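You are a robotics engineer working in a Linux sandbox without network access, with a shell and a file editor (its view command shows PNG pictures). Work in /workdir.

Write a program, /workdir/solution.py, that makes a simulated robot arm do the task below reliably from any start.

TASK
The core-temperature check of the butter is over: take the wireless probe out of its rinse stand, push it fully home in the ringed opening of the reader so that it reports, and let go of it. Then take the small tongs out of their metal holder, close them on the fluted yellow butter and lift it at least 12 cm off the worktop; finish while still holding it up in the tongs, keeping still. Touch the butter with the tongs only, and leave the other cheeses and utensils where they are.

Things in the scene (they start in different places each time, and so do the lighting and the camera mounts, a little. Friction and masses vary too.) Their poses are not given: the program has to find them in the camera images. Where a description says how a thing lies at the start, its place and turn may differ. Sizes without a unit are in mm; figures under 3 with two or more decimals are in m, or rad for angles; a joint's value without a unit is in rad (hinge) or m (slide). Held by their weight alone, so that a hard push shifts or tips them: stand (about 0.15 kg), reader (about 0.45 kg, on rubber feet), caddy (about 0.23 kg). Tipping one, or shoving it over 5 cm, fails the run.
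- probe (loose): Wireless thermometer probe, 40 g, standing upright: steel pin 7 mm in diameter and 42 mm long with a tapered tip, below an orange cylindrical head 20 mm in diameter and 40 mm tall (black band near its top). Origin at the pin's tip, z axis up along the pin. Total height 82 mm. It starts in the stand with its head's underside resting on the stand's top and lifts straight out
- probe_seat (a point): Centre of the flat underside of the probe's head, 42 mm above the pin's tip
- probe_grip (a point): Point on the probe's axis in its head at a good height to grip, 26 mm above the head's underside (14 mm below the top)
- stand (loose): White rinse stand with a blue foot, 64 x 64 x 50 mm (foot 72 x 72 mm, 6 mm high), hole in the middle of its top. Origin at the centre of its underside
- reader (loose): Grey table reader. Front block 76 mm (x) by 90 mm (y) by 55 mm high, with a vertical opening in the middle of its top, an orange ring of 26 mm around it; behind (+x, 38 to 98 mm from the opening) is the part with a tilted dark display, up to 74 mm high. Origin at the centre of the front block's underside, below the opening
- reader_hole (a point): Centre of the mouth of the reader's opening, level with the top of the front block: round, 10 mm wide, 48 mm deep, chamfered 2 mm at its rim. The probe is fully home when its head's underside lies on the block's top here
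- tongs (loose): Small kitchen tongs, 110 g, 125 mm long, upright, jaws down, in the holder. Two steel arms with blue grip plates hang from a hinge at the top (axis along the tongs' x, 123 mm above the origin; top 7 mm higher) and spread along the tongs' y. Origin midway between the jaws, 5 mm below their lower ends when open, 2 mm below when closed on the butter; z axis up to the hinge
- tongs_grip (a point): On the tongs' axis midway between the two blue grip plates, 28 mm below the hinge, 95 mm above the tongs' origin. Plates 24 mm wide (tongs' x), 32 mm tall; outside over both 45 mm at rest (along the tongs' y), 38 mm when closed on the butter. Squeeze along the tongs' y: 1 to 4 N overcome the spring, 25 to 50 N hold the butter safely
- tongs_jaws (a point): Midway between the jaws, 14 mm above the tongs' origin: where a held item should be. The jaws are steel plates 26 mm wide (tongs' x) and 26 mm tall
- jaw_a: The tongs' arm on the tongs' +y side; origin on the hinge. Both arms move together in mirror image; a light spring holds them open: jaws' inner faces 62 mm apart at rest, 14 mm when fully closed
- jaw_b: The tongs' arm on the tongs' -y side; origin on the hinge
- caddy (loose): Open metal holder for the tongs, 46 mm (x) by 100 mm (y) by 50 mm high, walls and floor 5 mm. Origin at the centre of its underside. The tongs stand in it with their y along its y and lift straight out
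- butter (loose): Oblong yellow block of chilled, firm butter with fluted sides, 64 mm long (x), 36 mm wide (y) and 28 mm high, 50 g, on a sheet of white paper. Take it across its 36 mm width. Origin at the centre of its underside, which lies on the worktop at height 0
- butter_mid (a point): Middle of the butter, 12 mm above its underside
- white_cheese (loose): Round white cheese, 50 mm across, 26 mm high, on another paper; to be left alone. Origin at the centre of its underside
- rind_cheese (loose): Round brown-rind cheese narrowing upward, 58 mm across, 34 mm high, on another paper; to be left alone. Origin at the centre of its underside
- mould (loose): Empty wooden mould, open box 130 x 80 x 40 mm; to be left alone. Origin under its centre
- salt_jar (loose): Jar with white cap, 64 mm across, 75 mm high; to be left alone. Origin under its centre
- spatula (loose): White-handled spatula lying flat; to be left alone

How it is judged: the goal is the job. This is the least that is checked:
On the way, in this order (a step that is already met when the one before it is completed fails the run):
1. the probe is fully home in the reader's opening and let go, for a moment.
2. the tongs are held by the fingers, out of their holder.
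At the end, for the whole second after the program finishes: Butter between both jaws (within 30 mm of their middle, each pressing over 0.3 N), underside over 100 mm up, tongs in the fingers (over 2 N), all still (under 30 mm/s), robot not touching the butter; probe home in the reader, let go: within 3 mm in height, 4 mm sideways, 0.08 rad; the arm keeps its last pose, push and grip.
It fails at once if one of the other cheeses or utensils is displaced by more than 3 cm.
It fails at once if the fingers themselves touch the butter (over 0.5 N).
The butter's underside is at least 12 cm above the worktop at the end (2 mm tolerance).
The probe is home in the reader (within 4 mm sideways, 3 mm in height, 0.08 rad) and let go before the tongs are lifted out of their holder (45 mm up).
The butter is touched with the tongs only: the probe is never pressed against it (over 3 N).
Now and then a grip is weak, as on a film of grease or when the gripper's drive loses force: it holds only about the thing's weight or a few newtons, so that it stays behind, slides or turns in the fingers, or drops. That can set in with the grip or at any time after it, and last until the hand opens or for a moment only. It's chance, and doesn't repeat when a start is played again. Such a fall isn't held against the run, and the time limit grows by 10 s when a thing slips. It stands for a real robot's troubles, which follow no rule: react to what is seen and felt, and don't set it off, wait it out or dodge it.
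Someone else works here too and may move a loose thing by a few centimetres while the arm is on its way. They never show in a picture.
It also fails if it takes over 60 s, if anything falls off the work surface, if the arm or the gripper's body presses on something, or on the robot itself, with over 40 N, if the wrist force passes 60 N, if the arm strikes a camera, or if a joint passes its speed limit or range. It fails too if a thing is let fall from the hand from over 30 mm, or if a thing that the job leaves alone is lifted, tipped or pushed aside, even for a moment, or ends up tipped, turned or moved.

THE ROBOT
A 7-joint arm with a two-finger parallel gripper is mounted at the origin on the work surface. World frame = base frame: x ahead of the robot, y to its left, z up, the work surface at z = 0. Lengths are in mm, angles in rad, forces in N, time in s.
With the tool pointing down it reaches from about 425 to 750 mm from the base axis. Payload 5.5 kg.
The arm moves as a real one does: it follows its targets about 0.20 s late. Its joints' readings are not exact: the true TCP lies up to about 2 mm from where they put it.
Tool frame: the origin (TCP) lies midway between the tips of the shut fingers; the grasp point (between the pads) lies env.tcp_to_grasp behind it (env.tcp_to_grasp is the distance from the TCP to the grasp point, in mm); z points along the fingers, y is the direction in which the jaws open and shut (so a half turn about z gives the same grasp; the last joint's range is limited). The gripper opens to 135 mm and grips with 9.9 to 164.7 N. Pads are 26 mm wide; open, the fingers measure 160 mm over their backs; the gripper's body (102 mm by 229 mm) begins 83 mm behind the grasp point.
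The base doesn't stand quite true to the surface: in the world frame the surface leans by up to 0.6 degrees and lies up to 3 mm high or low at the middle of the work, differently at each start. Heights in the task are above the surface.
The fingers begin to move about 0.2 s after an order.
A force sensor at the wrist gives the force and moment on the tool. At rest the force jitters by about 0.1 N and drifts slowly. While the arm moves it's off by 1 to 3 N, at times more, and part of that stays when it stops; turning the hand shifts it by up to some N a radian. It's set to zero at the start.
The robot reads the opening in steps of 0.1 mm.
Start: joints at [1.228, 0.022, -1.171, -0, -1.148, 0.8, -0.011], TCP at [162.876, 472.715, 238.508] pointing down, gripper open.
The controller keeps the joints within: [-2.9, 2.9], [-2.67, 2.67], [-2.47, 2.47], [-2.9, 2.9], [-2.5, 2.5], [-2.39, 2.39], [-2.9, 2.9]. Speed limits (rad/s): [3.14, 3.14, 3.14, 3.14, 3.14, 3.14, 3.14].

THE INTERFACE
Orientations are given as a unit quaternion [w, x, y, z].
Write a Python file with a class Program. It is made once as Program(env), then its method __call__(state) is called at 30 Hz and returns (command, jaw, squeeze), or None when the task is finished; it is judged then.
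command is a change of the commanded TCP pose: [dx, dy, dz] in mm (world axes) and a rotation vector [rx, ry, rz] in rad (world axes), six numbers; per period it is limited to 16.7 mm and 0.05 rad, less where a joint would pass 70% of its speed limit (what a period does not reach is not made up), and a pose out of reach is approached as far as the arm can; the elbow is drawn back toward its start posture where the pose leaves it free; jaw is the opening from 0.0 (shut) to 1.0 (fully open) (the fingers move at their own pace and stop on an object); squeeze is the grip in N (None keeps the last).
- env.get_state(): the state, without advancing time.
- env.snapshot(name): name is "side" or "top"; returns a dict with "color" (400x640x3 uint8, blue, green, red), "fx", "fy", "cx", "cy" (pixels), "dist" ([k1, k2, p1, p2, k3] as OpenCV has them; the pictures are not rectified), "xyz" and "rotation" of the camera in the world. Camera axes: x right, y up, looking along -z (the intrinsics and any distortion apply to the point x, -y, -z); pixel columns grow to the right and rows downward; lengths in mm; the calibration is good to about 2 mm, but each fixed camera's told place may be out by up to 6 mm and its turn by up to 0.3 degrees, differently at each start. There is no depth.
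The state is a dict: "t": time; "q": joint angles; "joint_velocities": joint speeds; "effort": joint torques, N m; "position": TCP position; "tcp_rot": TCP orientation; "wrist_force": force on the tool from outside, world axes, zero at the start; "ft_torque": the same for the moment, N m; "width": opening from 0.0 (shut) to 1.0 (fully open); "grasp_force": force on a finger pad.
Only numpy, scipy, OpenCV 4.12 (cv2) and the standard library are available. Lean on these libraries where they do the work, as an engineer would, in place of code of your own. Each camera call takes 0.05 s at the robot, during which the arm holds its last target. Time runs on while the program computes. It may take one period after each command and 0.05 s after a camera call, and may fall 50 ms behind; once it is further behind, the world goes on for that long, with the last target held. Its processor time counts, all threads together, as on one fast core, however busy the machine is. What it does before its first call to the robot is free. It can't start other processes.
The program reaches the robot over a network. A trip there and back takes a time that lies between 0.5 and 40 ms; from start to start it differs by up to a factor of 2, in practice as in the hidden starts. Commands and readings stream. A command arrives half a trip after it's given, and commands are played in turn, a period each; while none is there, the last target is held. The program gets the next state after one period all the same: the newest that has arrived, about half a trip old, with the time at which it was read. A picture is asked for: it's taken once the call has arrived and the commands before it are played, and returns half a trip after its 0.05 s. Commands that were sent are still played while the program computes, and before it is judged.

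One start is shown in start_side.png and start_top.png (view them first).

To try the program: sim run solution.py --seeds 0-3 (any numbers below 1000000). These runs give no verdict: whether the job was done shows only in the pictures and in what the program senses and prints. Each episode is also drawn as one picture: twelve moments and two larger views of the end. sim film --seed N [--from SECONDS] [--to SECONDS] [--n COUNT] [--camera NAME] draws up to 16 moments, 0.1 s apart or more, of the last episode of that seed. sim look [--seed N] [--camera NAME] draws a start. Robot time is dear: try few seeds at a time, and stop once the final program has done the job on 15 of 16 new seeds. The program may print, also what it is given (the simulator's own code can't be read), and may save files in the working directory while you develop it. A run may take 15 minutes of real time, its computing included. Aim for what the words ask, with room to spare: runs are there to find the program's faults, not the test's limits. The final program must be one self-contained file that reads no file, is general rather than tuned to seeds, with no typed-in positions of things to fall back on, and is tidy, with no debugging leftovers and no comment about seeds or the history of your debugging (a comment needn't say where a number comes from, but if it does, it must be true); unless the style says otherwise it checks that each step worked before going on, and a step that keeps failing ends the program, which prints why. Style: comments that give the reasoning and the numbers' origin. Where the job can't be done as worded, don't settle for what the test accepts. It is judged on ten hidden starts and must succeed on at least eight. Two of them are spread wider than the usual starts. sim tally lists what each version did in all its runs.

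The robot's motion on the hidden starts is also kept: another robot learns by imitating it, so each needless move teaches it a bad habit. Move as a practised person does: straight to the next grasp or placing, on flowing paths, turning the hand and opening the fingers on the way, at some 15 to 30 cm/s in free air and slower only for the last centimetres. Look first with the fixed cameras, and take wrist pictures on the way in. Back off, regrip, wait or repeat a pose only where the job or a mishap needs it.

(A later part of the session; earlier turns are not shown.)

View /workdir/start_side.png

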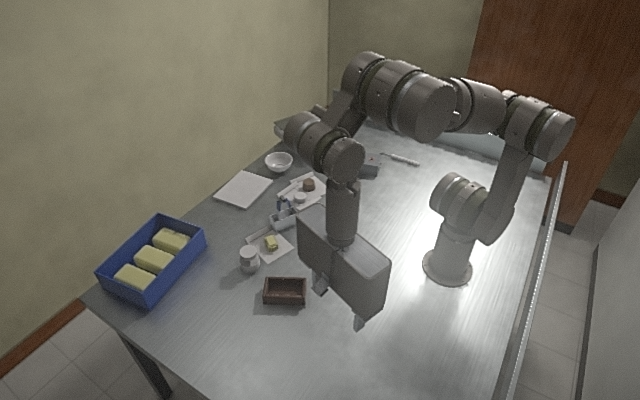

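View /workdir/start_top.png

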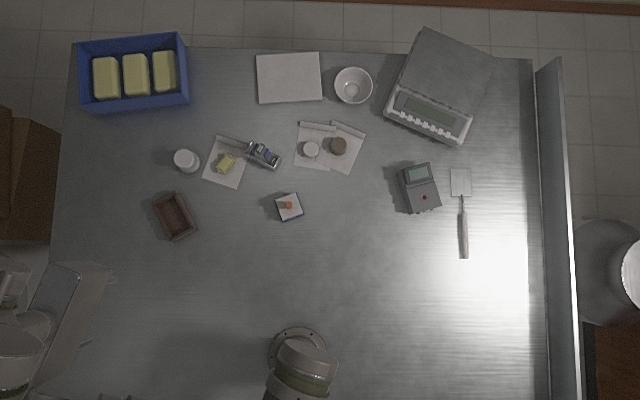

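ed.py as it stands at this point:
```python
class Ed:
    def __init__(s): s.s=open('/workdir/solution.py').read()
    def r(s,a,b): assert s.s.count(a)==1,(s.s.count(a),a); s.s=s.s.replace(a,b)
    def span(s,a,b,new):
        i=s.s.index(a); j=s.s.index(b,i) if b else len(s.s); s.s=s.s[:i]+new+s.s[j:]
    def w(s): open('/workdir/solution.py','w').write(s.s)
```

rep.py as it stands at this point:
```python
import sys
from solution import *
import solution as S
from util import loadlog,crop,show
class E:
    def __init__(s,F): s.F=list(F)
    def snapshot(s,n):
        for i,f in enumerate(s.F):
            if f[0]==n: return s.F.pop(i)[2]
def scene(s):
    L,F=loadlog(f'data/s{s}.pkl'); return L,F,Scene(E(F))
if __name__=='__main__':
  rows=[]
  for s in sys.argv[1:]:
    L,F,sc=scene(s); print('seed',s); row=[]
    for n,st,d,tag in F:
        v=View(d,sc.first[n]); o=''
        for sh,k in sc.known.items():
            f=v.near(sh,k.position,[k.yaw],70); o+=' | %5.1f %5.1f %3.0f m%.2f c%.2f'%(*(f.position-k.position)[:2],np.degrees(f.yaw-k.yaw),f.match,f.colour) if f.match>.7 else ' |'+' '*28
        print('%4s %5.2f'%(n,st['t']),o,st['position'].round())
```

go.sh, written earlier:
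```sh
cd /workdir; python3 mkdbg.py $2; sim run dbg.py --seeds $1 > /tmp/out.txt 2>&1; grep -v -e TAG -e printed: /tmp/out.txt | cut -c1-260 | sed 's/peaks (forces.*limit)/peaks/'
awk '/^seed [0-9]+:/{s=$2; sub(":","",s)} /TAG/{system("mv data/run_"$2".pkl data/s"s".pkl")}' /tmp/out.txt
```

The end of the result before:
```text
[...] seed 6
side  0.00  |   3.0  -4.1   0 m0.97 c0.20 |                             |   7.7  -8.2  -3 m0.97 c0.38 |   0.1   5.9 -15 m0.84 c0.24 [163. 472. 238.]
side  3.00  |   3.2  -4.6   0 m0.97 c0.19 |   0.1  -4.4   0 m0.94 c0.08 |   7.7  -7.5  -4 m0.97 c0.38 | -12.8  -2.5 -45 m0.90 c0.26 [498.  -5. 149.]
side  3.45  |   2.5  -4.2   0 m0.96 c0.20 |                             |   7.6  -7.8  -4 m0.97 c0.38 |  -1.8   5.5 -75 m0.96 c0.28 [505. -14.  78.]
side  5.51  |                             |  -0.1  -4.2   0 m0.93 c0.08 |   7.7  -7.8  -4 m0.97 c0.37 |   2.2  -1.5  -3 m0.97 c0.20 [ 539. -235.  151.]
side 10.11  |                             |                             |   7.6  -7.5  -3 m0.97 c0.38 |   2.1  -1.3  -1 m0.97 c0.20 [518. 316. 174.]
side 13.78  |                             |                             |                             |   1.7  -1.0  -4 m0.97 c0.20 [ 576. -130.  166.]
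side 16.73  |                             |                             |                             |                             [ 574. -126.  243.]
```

```bash
cd /workdir; python3 - <<'E'
from ed import Ed
e=Ed()
e.r("                if shape.accepts(seen):\n","                if shape.accepts(seen) and abs(seen.yaw - known.yaw) < 0.2:\n")
e.r("(scatter or (7 if shape in self.ties else 9))","scatter"); e.r("scatter=None","scatter=9.5")
e.r("key=lambda s: s.match,","key=lambda s: s.match ** 6 * s.colour,")
e.w()
E
bash go.sh 7-14 | grep -v drawn
```

```text
seed 7: ran (16.81 s, 0.33 s of it while the program computed)
  peaks: {'wrist_N': 20.43, 'joint_speed': 0.22}
    probe 520 -92 0 m0.99; reader 554 -245 0 m0.98; tongs 390 306 3 m0.99; butter 589 135 147 m0.99;
    Done: the probe is home and the butter is held up in the tongs.
seed 8: ran (16.66 s, 0.31 s of it while the program computed)
  peaks: {'wrist_N': 19.95, 'joint_speed': 0.24}; upsets: ['reader was moved 16 mm at 5.4 s']
    probe 453 -106 0 m0.99; reader 373 -316 0 m0.98; tongs 548 246 -3 m0.97; butter 664 197 -8 m0.99;
    Following the reader, moved by 17 mm.
    Done: the probe is home and the butter is held up in the tongs.
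seed 9: ran (7.9 s, 0.34 s of it while the program computed)
  peaks: {'wrist_N': 8.26, 'joint_speed': 0.21}; upsets: ['reader was moved 22 mm at 5.4 s']
    probe 528 -36 0 m0.99; reader 370 -213 0 m0.96; tongs 519 276 17 m0.96; butter 685 184 4 m0.99;
    Following the reader, moved by 25 mm.
    Giving up: missed the hole.
seed 10: ran (16.51 s, 0.28 s of it while the program computed)
  peaks: {'wrist_N': 22.92, 'joint_speed': 0.32}
    probe 583 25 0 m0.99; reader 382 -245 0 m0.97; tongs 548 203 23 m0.94; butter 676 80 143 m0.99;
    Done: the probe is home and the butter is held up in the tongs.
seed 11: ran (16.66 s, 0.31 s of it while the program computed)
  peaks: {'wrist_N': 16.58, 'joint_speed': 0.21}
    probe 520 -47 0 m0.99; reader 540 -326 0 m0.99; tongs 530 125 16 m0.97; butter 525 -166 164 m0.99;
    Done: the probe is home and the butter is held up in the tongs.
seed 12: ran (16.17 s, 0.29 s of it while the program computed)
  peaks: {'wrist_N': 23.59, 'joint_speed': 0.22}
    probe 436 40 0 m0.99; reader 399 -145 0 m0.96; tongs 490 288 -3 m0.98; butter 557 -84 140 m0.99;
    Done: the probe is home and the butter is held up in the tongs.
seed 13: ran (16.39 s, 0.3 s of it while the program computed)
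  peaks: {'wrist_N': 21.25, 'joint_speed': 0.25}; upsets: ['reader was moved 32 mm at 3.3 s']
    probe 524 -87 0 m0.99; reader 384 -274 0 m0.95; tongs 506 113 -6 m0.95; butter 637 168 15 m0.99;
    Following the reader, moved by 30 mm.
    Done: the probe is home and the butter is held up in the tongs.
seed 14: ran (17.71 s, 0.26 s of it while the program computed)
  peaks: {'wrist_N': 23.15, 'joint_speed': 0.2}
    probe 615 47 0 m0.99; reader 335 -320 0 m0.97; tongs 564 175 0 m0.98; butter 647 -116 -7 m0.99;
    Done: the probe is home and the butter is held up in the tongs.
8 run
```

```bash
cd /workdir; export OMP_NUM_THREADS=1; python3 rep.py 7 8 9 10 11 12 13 14 | grep -v top; python3 - <<'E'
from rep import *
for s,t in ((8,5.4),(9,5.4),(13,3.3)):
    L,F,sc=scene(s); l=min(L,key=lambda l:abs(l['t']-t)); d=l['position']-sc.known[READER].position*[1,1,0]; print(d,across(d),np.linalg.norm(d))
for s in range(7,15):
    L,F,sc=scene(s); i=[k for k,l in enumerate(L) if 'halt' in l['tag']][0]; f=np.array([np.r_[l['wrist_force'],l['ft_torque']] for l in L[i-45:i-2]]); f-=f[:8].mean(0)
    print(s,L[i]['position'].round(1),'lat',np.abs(f).max(0).round(2), L[-1]['width']*135, np.median([l['grasp_force'] for l in L if l['jaw']==44] or [0]),L[-1]['position'].round())
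L,F,sc=scene(9); show(L,5.8,7)
E
```

```text
seed 7
side  0.00  |                             |                             |   2.0  -5.2 -12 m0.92 c0.36 |  -0.5  -1.3   6 m0.99 c0.23 [163. 472. 238.]
side  3.27  |   2.8   3.3   0 m0.98 c0.22 |   1.4  -2.7   0 m0.89 c0.06 |   6.3  -6.0   1 m0.96 c0.35 |  -0.4  -1.3   6 m0.99 c0.23 [511. -81. 150.]
side  3.82  |   2.6   3.1   0 m0.97 c0.23 |  -0.8  -1.5   0 m0.74 c0.05 |   6.5  -6.0   1 m0.96 c0.35 |  -0.4  -1.3   6 m0.99 c0.23 [521. -91.  78.]
side  5.60  |                             |   5.2   0.1   0 m0.98 c0.09 |   6.3  -6.2   1 m0.96 c0.34 |  -0.3  -1.2   5 m0.99 c0.23 [ 550. -229.  150.]
side 10.15  |                             |                             |   6.8  -6.1   2 m0.96 c0.35 |                             [392. 287. 174.]
side 13.04  |                             |                             | -21.5  -3.6  54 m0.71 c0.04 |  -0.2  -1.5   5 m0.99 c0.23 [581. 143. 173.]
side 15.46  |                             |                             |                             |                             [589. 135. 242.]
seed 8
side  0.00  |                             |  -0.3   2.4   0 m0.96 c0.07 |                             |  -0.7   1.4   3 m0.91 c0.23 [163. 472. 238.]
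side  3.22  |  -3.5   6.8   0 m0.97 c0.20 |   0.1   0.4   0 m0.94 c0.07 |                             |  -0.6   2.1   2 m0.86 c0.21 [450. -98. 147.]
side  3.73  |  -3.8   5.7   0 m0.97 c0.17 |   0.1   0.2   0 m0.96 c0.07 |                             |  -1.1   2.6   1 m0.88 c0.23 [ 454. -105.   78.]
side  5.75  |                             |   8.1  15.1   0 m0.98 c0.08 |                             |  -1.1   1.3   3 m0.92 c0.24 [ 377. -297.  155.]
side 10.53  |                             |                             | -11.2   5.4 -13 m0.73 c0.15 |  -0.8   1.3   1 m0.92 c0.24 [543. 232. 170.]
side 12.86  |                             |                             |                             |  -5.8   3.0   2 m0.97 c0.21 [652. 205. 174.]
side 15.31  |                             |                             |                             |                             [664. 197. 242.]
seed 9
side  0.00  |  -4.3   9.3   0 m0.98 c0.21 |   1.3   8.7   0 m0.89 c0.05 |  -2.9   4.5   0 m0.97 c0.36 |  -6.8   7.1   3 m0.99 c0.22 [163. 472. 238.]
side  3.15  |  -4.1   8.2   0 m0.98 c0.21 |   0.2   8.5   0 m0.96 c0.08 |  -3.6   4.9  -0 m0.97 c0.35 |  -6.7   7.0   3 m0.99 c0.22 [521. -28. 148.]
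side  3.70  |  -4.6   8.4   0 m0.98 c0.22 |   0.2   8.2   0 m0.97 c0.08 |  -3.3   4.6   1 m0.97 c0.36 |  -6.7   6.9   3 m0.99 c0.22 [528. -35.  75.]
side  5.75  |                             | -19.5  -6.3   0 m0.97 c0.06 |  -3.5   4.8   0 m0.97 c0.35 |  -6.6   7.0   3 m0.99 c0.22 [ 382. -198.  156.]
seed 10
side  0.00  |   3.2   2.0   0 m0.97 c0.14 |   6.4  -1.4   0 m0.89 c0.05 |   0.4   5.5   4 m0.92 c0.31 |  -1.3   2.4   4 m0.97 c0.18 [163. 472. 238.]
side  3.02  |   1.8   3.5   0 m0.98 c0.18 |   5.7  -0.6   0 m0.95 c0.08 |   1.3   3.9   5 m0.93 c0.38 |  -1.6   2.7   1 m0.98 c0.19 [571.  34. 149.]
side  3.61  |   1.1   3.7   0 m0.98 c0.22 |   5.1  -0.6   0 m0.95 c0.08 |   1.0   4.1   4 m0.93 c0.38 |  -1.6   2.8   1 m0.98 c0.20 [583.  26.  75.]
side  6.00  |                             |   3.5   1.6   0 m0.97 c0.10 |   1.0   4.1   4 m0.93 c0.37 |  -1.5   2.6   1 m0.98 c0.19 [ 393. -229.  156.]
side 10.22  |                             |                             |   1.6   4.0   6 m0.96 c0.38 |  -7.7  25.0 -17 m0.85 c0.20 [544. 187. 168.]
side 12.70  |                             |                             |                             |  -2.7   3.9  -0 m0.99 c0.19 [665.  94. 175.]
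side 15.16  |                             |                             |                             |                             [676.  80. 242.]
seed 11
side  0.00  |  -1.5   4.7   0 m0.97 c0.21 |                             |  -1.5   3.1   1 m0.93 c0.25 |  29.3  67.5 -37 m0.92 c0.19 [163. 472. 238.]
side  3.15  |  -2.2   5.0   0 m0.97 c0.19 |   2.2   2.2   0 m0.98 c0.11 |  -1.6   4.1  -1 m0.92 c0.24 |  -1.0   7.2   5 m0.98 c0.19 [515. -40. 147.]
side  3.70  |  -1.9   4.2   0 m0.97 c0.19 |   2.6  -1.6   0 m0.84 c0.08 |  -1.5   4.1  -1 m0.92 c0.24 | -12.0   9.1 -18 m0.95 c0.21 [520. -46.  75.]
side  5.92  |                             |   2.0   2.4   0 m0.97 c0.10 |  -1.7   4.4  -1 m0.92 c0.21 |  -1.2   7.0   4 m0.98 c0.19 [ 538. -308.  154.]
side  9.90  |                             |                             |  -1.6   4.3  -1 m0.92 c0.23 |  -1.1   7.0   3 m0.98 c0.18 [528. 106. 179.]
side 12.89  |                             |                             |                             |  -1.4   7.0   4 m0.98 c0.19 [ 525. -155.  175.]
side 15.31  |                             |                             |                             |                             [ 525. -166.  243.]
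seed 12
side  0.00  |                             |   3.0   1.7   0 m0.73 c0.04 |  -5.7   7.9 -10 m0.94 c0.18 |   1.3   6.1   2 m0.99 c0.22 [163. 472. 238.]
side  2.66  |  -0.6   8.3   0 m0.96 c0.15 |   3.0   1.5   0 m0.89 c0.04 |  -5.0   6.8  -9 m0.93 c0.19 |  13.3  16.0 -15 m0.87 c0.15 [430.  50. 150.]
side  3.22  |  -0.4   7.9   0 m0.96 c0.16 |   4.1   1.4   0 m0.89 c0.04 |  -5.2   6.6  -9 m0.93 c0.19 | -56.5  73.0  47 m0.82 c0.13 [436.  41.  77.]
side  5.10  |                             |   3.3   1.8   0 m0.89 c0.04 |  -5.8   7.4 -10 m0.93 c0.18 |   1.3   5.8   5 m0.99 c0.17 [ 400. -127.  155.]
side  9.12  |                             |                             |  -6.5   9.3  -9 m0.93 c0.16 |   0.8   6.1   6 m0.99 c0.17 [488. 271. 168.]
side 12.40  |                             |                             |                             |   1.0   5.8   5 m0.99 c0.17 [555. -76. 175.]
side 14.82  |                             |                             |                             |                             [557. -84. 243.]
seed 13
side  0.00  |   1.8   6.1   0 m0.91 c0.12 |  -0.5   4.1   0 m0.98 c0.10 |   8.5  -5.2   2 m0.93 c0.26 |  -2.7   2.3   1 m0.99 c0.20 [163. 472. 238.]
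side  3.27  |  -2.4   6.9   0 m0.97 c0.23 |  -1.2   4.1   0 m0.98 c0.10 |   1.8   0.7   2 m0.98 c0.36 |  -2.9   2.4   1 m0.99 c0.20 [519. -79. 147.]
side  3.79  |  -2.9   6.4   0 m0.97 c0.23 | -16.2 -21.7   0 m0.98 c0.09 |   2.0   0.7   2 m0.98 c0.37 |  -3.0   2.3   0 m0.99 c0.20 [524. -86.  78.]
side  5.82  |                             | -16.2 -21.6   0 m0.98 c0.09 |   1.8   0.2   1 m0.97 c0.37 |  -2.6   2.2   1 m0.99 c0.20 [ 394. -260.  155.]
side 10.23  |                             |                             |   2.0   0.4   2 m0.97 c0.37 |  -2.7   2.2   1 m0.99 c0.20 [500.  96. 169.]
side 12.58  |                             |                             |                             |  -3.0   2.8  -1 m0.99 c0.21 [625. 163. 174.]
side 15.04  |                             |                             |                             |                             [638. 168. 242.]
seed 14
side  0.00  |  -1.5   1.5   0 m0.97 c0.14 |  -0.3   3.3   0 m0.93 c0.07 | -10.3   3.1 -23 m0.88 c0.18 |  -4.1   2.2   1 m0.98 c0.21 [163. 472. 238.]
side  3.03  |  -1.7   1.9   0 m0.97 c0.14 |  -0.2   2.1   0 m0.92 c0.07 | -11.4   3.1 -27 m0.89 c0.18 |  -4.1   1.7   0 m0.98 c0.20 [604.  55. 150.]
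side  3.62  |  -1.9   1.1   0 m0.96 c0.15 |  -0.0   2.7   0 m0.93 c0.07 | -13.9   4.4 -30 m0.89 c0.20 |  -4.1   0.7  -0 m0.98 c0.23 [615.  47.  75.]
side  6.50  |                             |  -0.4   2.1   0 m0.93 c0.07 |  -4.3   0.6  -8 m0.84 c0.17 |  -3.5   1.9   2 m0.98 c0.19 [ 344. -303.  156.]
side 10.95  |                             |                             |  -9.2   1.7 -20 m0.85 c0.17 |  -3.4   1.7   2 m0.98 c0.19 [559. 157. 169.]
side 13.94  |                             |                             |                             |  -3.5   2.0   2 m0.98 c0.19 [ 643. -105.  174.]
side 16.36  |                             |                             |                             |                             [ 647. -116.  242.]
[ 32.66617057  85.25013037 162.81325743] 91.29437785593133 186.6623160246606
[ 63.14191486  69.74146762 165.5968671 ] 94.07855079009224 190.45497135260572
[134.66311433 195.25174074 147.01349249] 237.18641744744346 279.0526179708938
7 [ 553.8 -244.6   70. ] lat [1.62 1.63 1.84 0.42 0.43 0.01] 37.550495708789576 1.326306715782266 [589. 135. 242.]
8 [ 380.8 -300.9   71.4] lat [1.06 1.96 1.48 0.09 0.08 0.01] 37.550495708789576 1.3668343823519535 [664. 197. 242.]
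9 [ 349.  -226.5  113.3] lat [2.11 3.48 2.29 0.11 0.1  0.01] 19.649711453092632 0.0 [ 349. -227.  112.]
10 [ 381.8 -244.7   70.5] lat [1.97 1.58 1.71 0.09 0.07 0.02] 37.550495708789576 1.4077279361299588 [676.  80. 242.]
11 [ 540.2 -326.    71.9] lat [2.1  2.6  1.75 0.15 0.42 0.02] 37.550495708789576 1.370699831895763 [ 525. -166.  243.]
12 [ 398.9 -145.1   71.2] lat [1.96 1.45 1.43 0.11 0.08 0.02] 37.550495708789576 1.3594754175574053 [557. -84. 243.]
13 [ 369.  -300.1   70.9] lat [2.8  2.84 1.96 0.43 0.52 0.02] 37.550495708789576 1.3714461000199663 [638. 168. 242.]
14 [ 334.6 -319.8   70.3] lat [2.87 1.11 2.32 0.09 0.65 0.01] 37.550495708789576 1.357979586282454 [ 647. -116.  242.]
5.83 dock_probe/move [ 375.8 -205.5  148.9] [-10.0 -10.3 -15.3] F [-2.8 -2.2 -1.3] M [-5.7  9.6 -5.3] w 19.6/0.0 g 12.0
5.87 dock_probe/move [ 374.0 -207.4  146.0] [-11.6 -10.9 -12.5] F [-1.8 -1.3 -1.1] M [-4.0  3.8 -5.3] w 19.6/0.0 g 12.0
5.90 dock_probe/move [ 372.5 -208.9  143.5] [-13.7 -12.1  -9.9] F [-2.0 -1.0 -1.0] M [ 2.7  1.6 -4.5] w 19.6/0.0 g 12.0
5.93 dock_probe/move [ 370.9 -210.3  141.3] [-15.2 -13.0  -7.7] F [-2.2 -0.9 -0.6] M [ 6.1 -0.7 -4.3] w 19.6/0.0 g 12.0
5.97 dock_probe/move [ 369.3 -211.9  139.5] [-16.1 -13.3  -6.0] F [-1.8  0.1 -1.3] M [ 8.0 -2.7 -5.2] w 19.6/0.0 g 12.0
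6.00 dock_probe/move [ 367.5 -213.7  138.2] [-16.2 -12.8  -4.6] F [-1.3 -0.9 -0.9] M [ 8.5 -0.5 -4.6] w 19.6/0.0 g 12.0
6.03 dock_probe/move [ 365.5 -215.7  137.2] [-15.4 -11.7  -3.7] F [-0.4 -0.8 -1.0] M [ 2.8 -3.3 -5.2] w 19.6/0.0 g 12.0
6.07 dock_probe/move [ 363.1 -217.7  136.5] [-13.3 -10.0  -4.7] F [-0.9 -2.1 -1.1] M [ 2.1 -1.0 -5.6] w 19.6/0.0 g 12.0
6.10 dock_probe/move [ 360.6 -219.5  135.9] [-10.7  -8.1  -7.7] F [-1.8 -1.5 -1.3] M [-0.4  3.7 -5.4] w 19.6/0.0 g 12.0
6.13 dock_probe/move [ 358.1 -221.2  135.5] [ -8.3  -6.4 -10.5] F [-2.1 -1.3 -1.2] M [-0.7  6.5 -5.6] w 19.6/0.0 g 12.0
6.17 dock_probe/move [ 356.1 -222.7  135.0] [ -6.2  -4.9 -12.8] F [-2.1 -1.9 -0.2] M [-1.3  8.7 -4.3] w 19.6/0.0 g 12.0
6.20 dock_probe/move [ 354.5 -223.9  134.1] [ -4.6  -3.7 -14.3] F [-2.8 -1.1 -0.9] M [-1.7  9.7 -4.7] w 19.6/0.0 g 12.0
6.23 dock_probe/move [ 353.2 -224.9  132.7] [ -3.4  -2.7 -15.0] F [-2.1 -1.7  0.7] M [-3.3  2.6 -4.9] w 19.6/0.0 g 12.0
6.27 dock_probe/move [ 352.2 -225.5  130.9] [ -2.3  -2.1 -15.0] F [-1.9 -1.5  0.2] M [-1.2  3.0 -4.7] w 19.6/0.0 g 12.0
6.30 dock_probe/move [ 351.2 -225.8  128.8] [ -1.3  -1.8 -14.4] F [-2.3 -1.5 -0.2] M [-0.7  1.5 -4.4] w 19.6/0.0 g 12.0
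6.33 dock_probe/move [ 350.3 -225.9  126.4] [ -0.4  -1.8 -13.6] F [-2.5 -1.3 -0.7] M [ 0.3  2.1 -6.5] w 19.6/0.0 g 12.0
6.37 dock_probe/move [ 349.4 -225.8  124.1] [  0.5  -1.8 -12.8] F [-2.0 -1.3 -0.8] M [ 2.3  3.3 -4.6] w 19.6/0.0 g 12.0
6.40 dock_probe/move [ 348.6 -225.6  121.9] [  1.3  -2.0 -12.1] F [-2.9 -1.3 -1.2] M [ 2.4  1.9 -4.4] w 19.6/0.0 g 12.0
6.43 dock_probe/move [ 348.1 -225.5  119.8] [  1.8  -2.1 -11.5] F [-2.5 -0.8 -1.1] M [ 5.8  6.5 -4.9] w 19.6/0.0 g 12.0
6.47 dock_probe/move [ 348.1 -225.6  118.0] [  1.8  -2.0 -11.1] F [-2.3 -0.9 -1.1] M [ 5.7  5.2 -3.9] w 19.6/0.0 g 12.0
6.50 dock_probe/move [ 348.3 -225.9  116.3] [  1.6  -1.7 -11.0] F [-1.0 -0.2 -0.3] M [ 3.7  1.9 -5.0] w 19.6/0.0 g 12.0
6.53 dock_probe/move [ 348.7 -226.2  114.7] [  1.2  -1.4 -10.9] F [-1.6 -0.2 -1.1] M [ 2.5  0.6 -5.6] w 19.6/0.0 g 12.0
6.57 dock_probe/halt [ 349.0 -226.5  113.3] [ 0.0  0.0  0.0] F [-2.6  0.6 10.7] M [25.4 11.1 -4.6] w 19.6/0.0 g 12.0
6.60  [ 349.5 -226.8  112.1] [-0.4  0.3  1.2] F [-1.5  1.0  1.0] M [ 69.5 -16.3  -4.5] w 19.6/0.0 g 12.0
```

```bash
cd /workdir; export OMP_NUM_THREADS=1; python3 - <<'E'
from ed import Ed
e=Ed()
e.r("def fit(self, shape, position, yaw):","def fit(self, shape, position, yaw, turning):")
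e.r("(x[2] / 20 if shape.oblong else 0)","(x[2] / 20 if turning else 0)"); e.r("np.zeros(2 + shape.oblong)","np.zeros(2 + turning)")
e.r("position[2]), yaw)\n","position[2]), yaw, turning=len(yaws) > 1)\n")
e.r('"""The best sighting within `radius` of a place."""','"""The best sighting within `radius` of a place. A single yaw is taken as known."""')
e.r("[76, 0, 8]","[76, 0, 11]"); e.r("about 8 mm up","about 11 mm up"); e.r("0.045, 55","0.025, 55"); e.r("0.15, 50 +","0.09, 50 +")
e.w()
E
python3 - <<'E'
from rep import *
np.set_printoptions(precision=2,suppress=True,linewidth=200)
t0=View.tint
for lo in (-999,-4,0):
  View.tint=lambda s,sh,w:np.maximum(t0(s,sh,w),lo)
  O={sh:[] for sh in (PROBE,READER,TONGS,BUTTER)}
  for s in (1,3,4,5,6,7,8,10,11,12,13,14):
    L,F,sc=scene(s); sd=[f for f in F if f[0]=='side']
    for sh,i in ((PROBE,1),(READER,3 if s not in(3,8,13) else 1),(TONGS,4),(BUTTER,5 if s!=3 else 1)):
        k=sc.known[sh]; f=View(sd[i][2],sc.first['side']).near(sh,k.position,[k.yaw],65); O[sh].append([*(f.position-k.position)[:2],k.match,f.match,k.colour,f.colour])
  for sh,o in O.items(): o=np.array(o); print(lo,sh.name,o.mean(0),o[:,:2].std(0),o[:,2:].min(0))
  print(np.array(O[TONGS])[:,[0,1,3]].T)
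for s in (1,4,5,6,7,10,11,12,14):
    L,F,sc=scene(s); i=[k for k,l in enumerate(L) if 'halt' in l['tag']][0]; m=np.array([l['ft_torque'] for l in L[i-45:i-2]]); m=m[-18:].mean(0)-m[:8].mean(0); print(s,np.array([-m[1],m[0]])/.22)
E
```

```text
-999 probe [1.39 0.42 0.99 0.97 0.25 0.21] [2.08 3.29] [0.99 0.92 0.21 0.14]
-999 reader [ 2.86 -1.3   0.97  0.95  0.09  0.09] [2.17 2.34] [0.95 0.89 0.07 0.04]
-999 tongs [ 1.99 -1.56  0.97  0.92  0.24  0.29] [3.57 3.91] [0.92 0.67 0.14 0.14]
-999 butter [-0.02  0.74  0.99  0.98  0.2   0.2 ] [2.07 2.71] [0.99 0.97 0.16 0.17]
[[ 1.25  0.94  3.36  1.65  9.55  7.   -5.52  1.78  0.02  0.27  3.13  0.39]
 [-3.12 -1.12 -1.82 -0.64 -8.99 -8.5   1.85  0.99  1.65  5.34 -2.1  -2.32]
 [ 0.97  0.99  0.88  0.95  0.97  0.96  0.67  0.95  0.93  0.91  0.97  0.84]]
-4 probe [1.39 0.42 0.99 0.97 0.25 0.21] [2.08 3.29] [0.99 0.92 0.21 0.14]
-4 reader [ 2.85 -1.29  0.97  0.95  0.09  0.09] [2.17 2.33] [0.95 0.89 0.07 0.04]
-4 tongs [ 2.07 -1.63  0.97  0.93  0.24  0.29] [3.42 3.87] [0.92 0.76 0.14 0.14]
-4 butter [-0.02  0.74  0.99  0.98  0.2   0.2 ] [2.07 2.71] [0.99 0.97 0.16 0.17]
[[ 1.25  0.94  3.36  1.68  9.55  7.   -4.69  1.81  0.16  0.28  3.13  0.39]
 [-3.12 -1.12 -1.82 -0.73 -8.99 -8.5   1.57  0.93  1.36  5.32 -2.1  -2.32]
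 [ 0.97  0.99  0.88  0.95  0.97  0.96  0.76  0.95  0.93  0.91  0.97  0.84]]
0 probe [1.43 0.41 0.99 0.97 0.25 0.21] [2.11 3.33] [0.99 0.92 0.21 0.14]
0 reader [ 2.77 -1.2   0.95  0.91  0.08  0.08] [2.24 2.32] [0.85 0.66 0.05 0.04]
0 tongs [ 2.45 -1.9   0.97  0.93  0.24  0.29] [3.01 3.62] [0.92 0.8  0.14 0.13]
0 butter [-0.03  0.75  0.99  0.98  0.2   0.2 ] [2.07 2.7 ] [0.99 0.97 0.16 0.17]
[[ 1.27  0.97  3.45  1.74  9.58  7.   -2.42  1.97  0.44  1.67  3.13  0.65]
 [-3.13 -1.15 -1.87 -0.92 -8.98 -8.5   0.55  0.62  0.89  4.43 -2.1  -2.65]
 [ 0.97  0.99  0.89  0.96  0.97  0.96  0.8   0.96  0.94  0.92  0.97  0.85]]
1 [-2.77 -0.56]
4 [0.14 0.56]
5 [0.   0.19]
6 [-2.77 -0.87]
7 [-1.49 -1.47]
10 [0.23 0.36]
11 [-1.19 -0.04]
12 [0.18 0.44]
14 [-2.64 -0.2 ]
```

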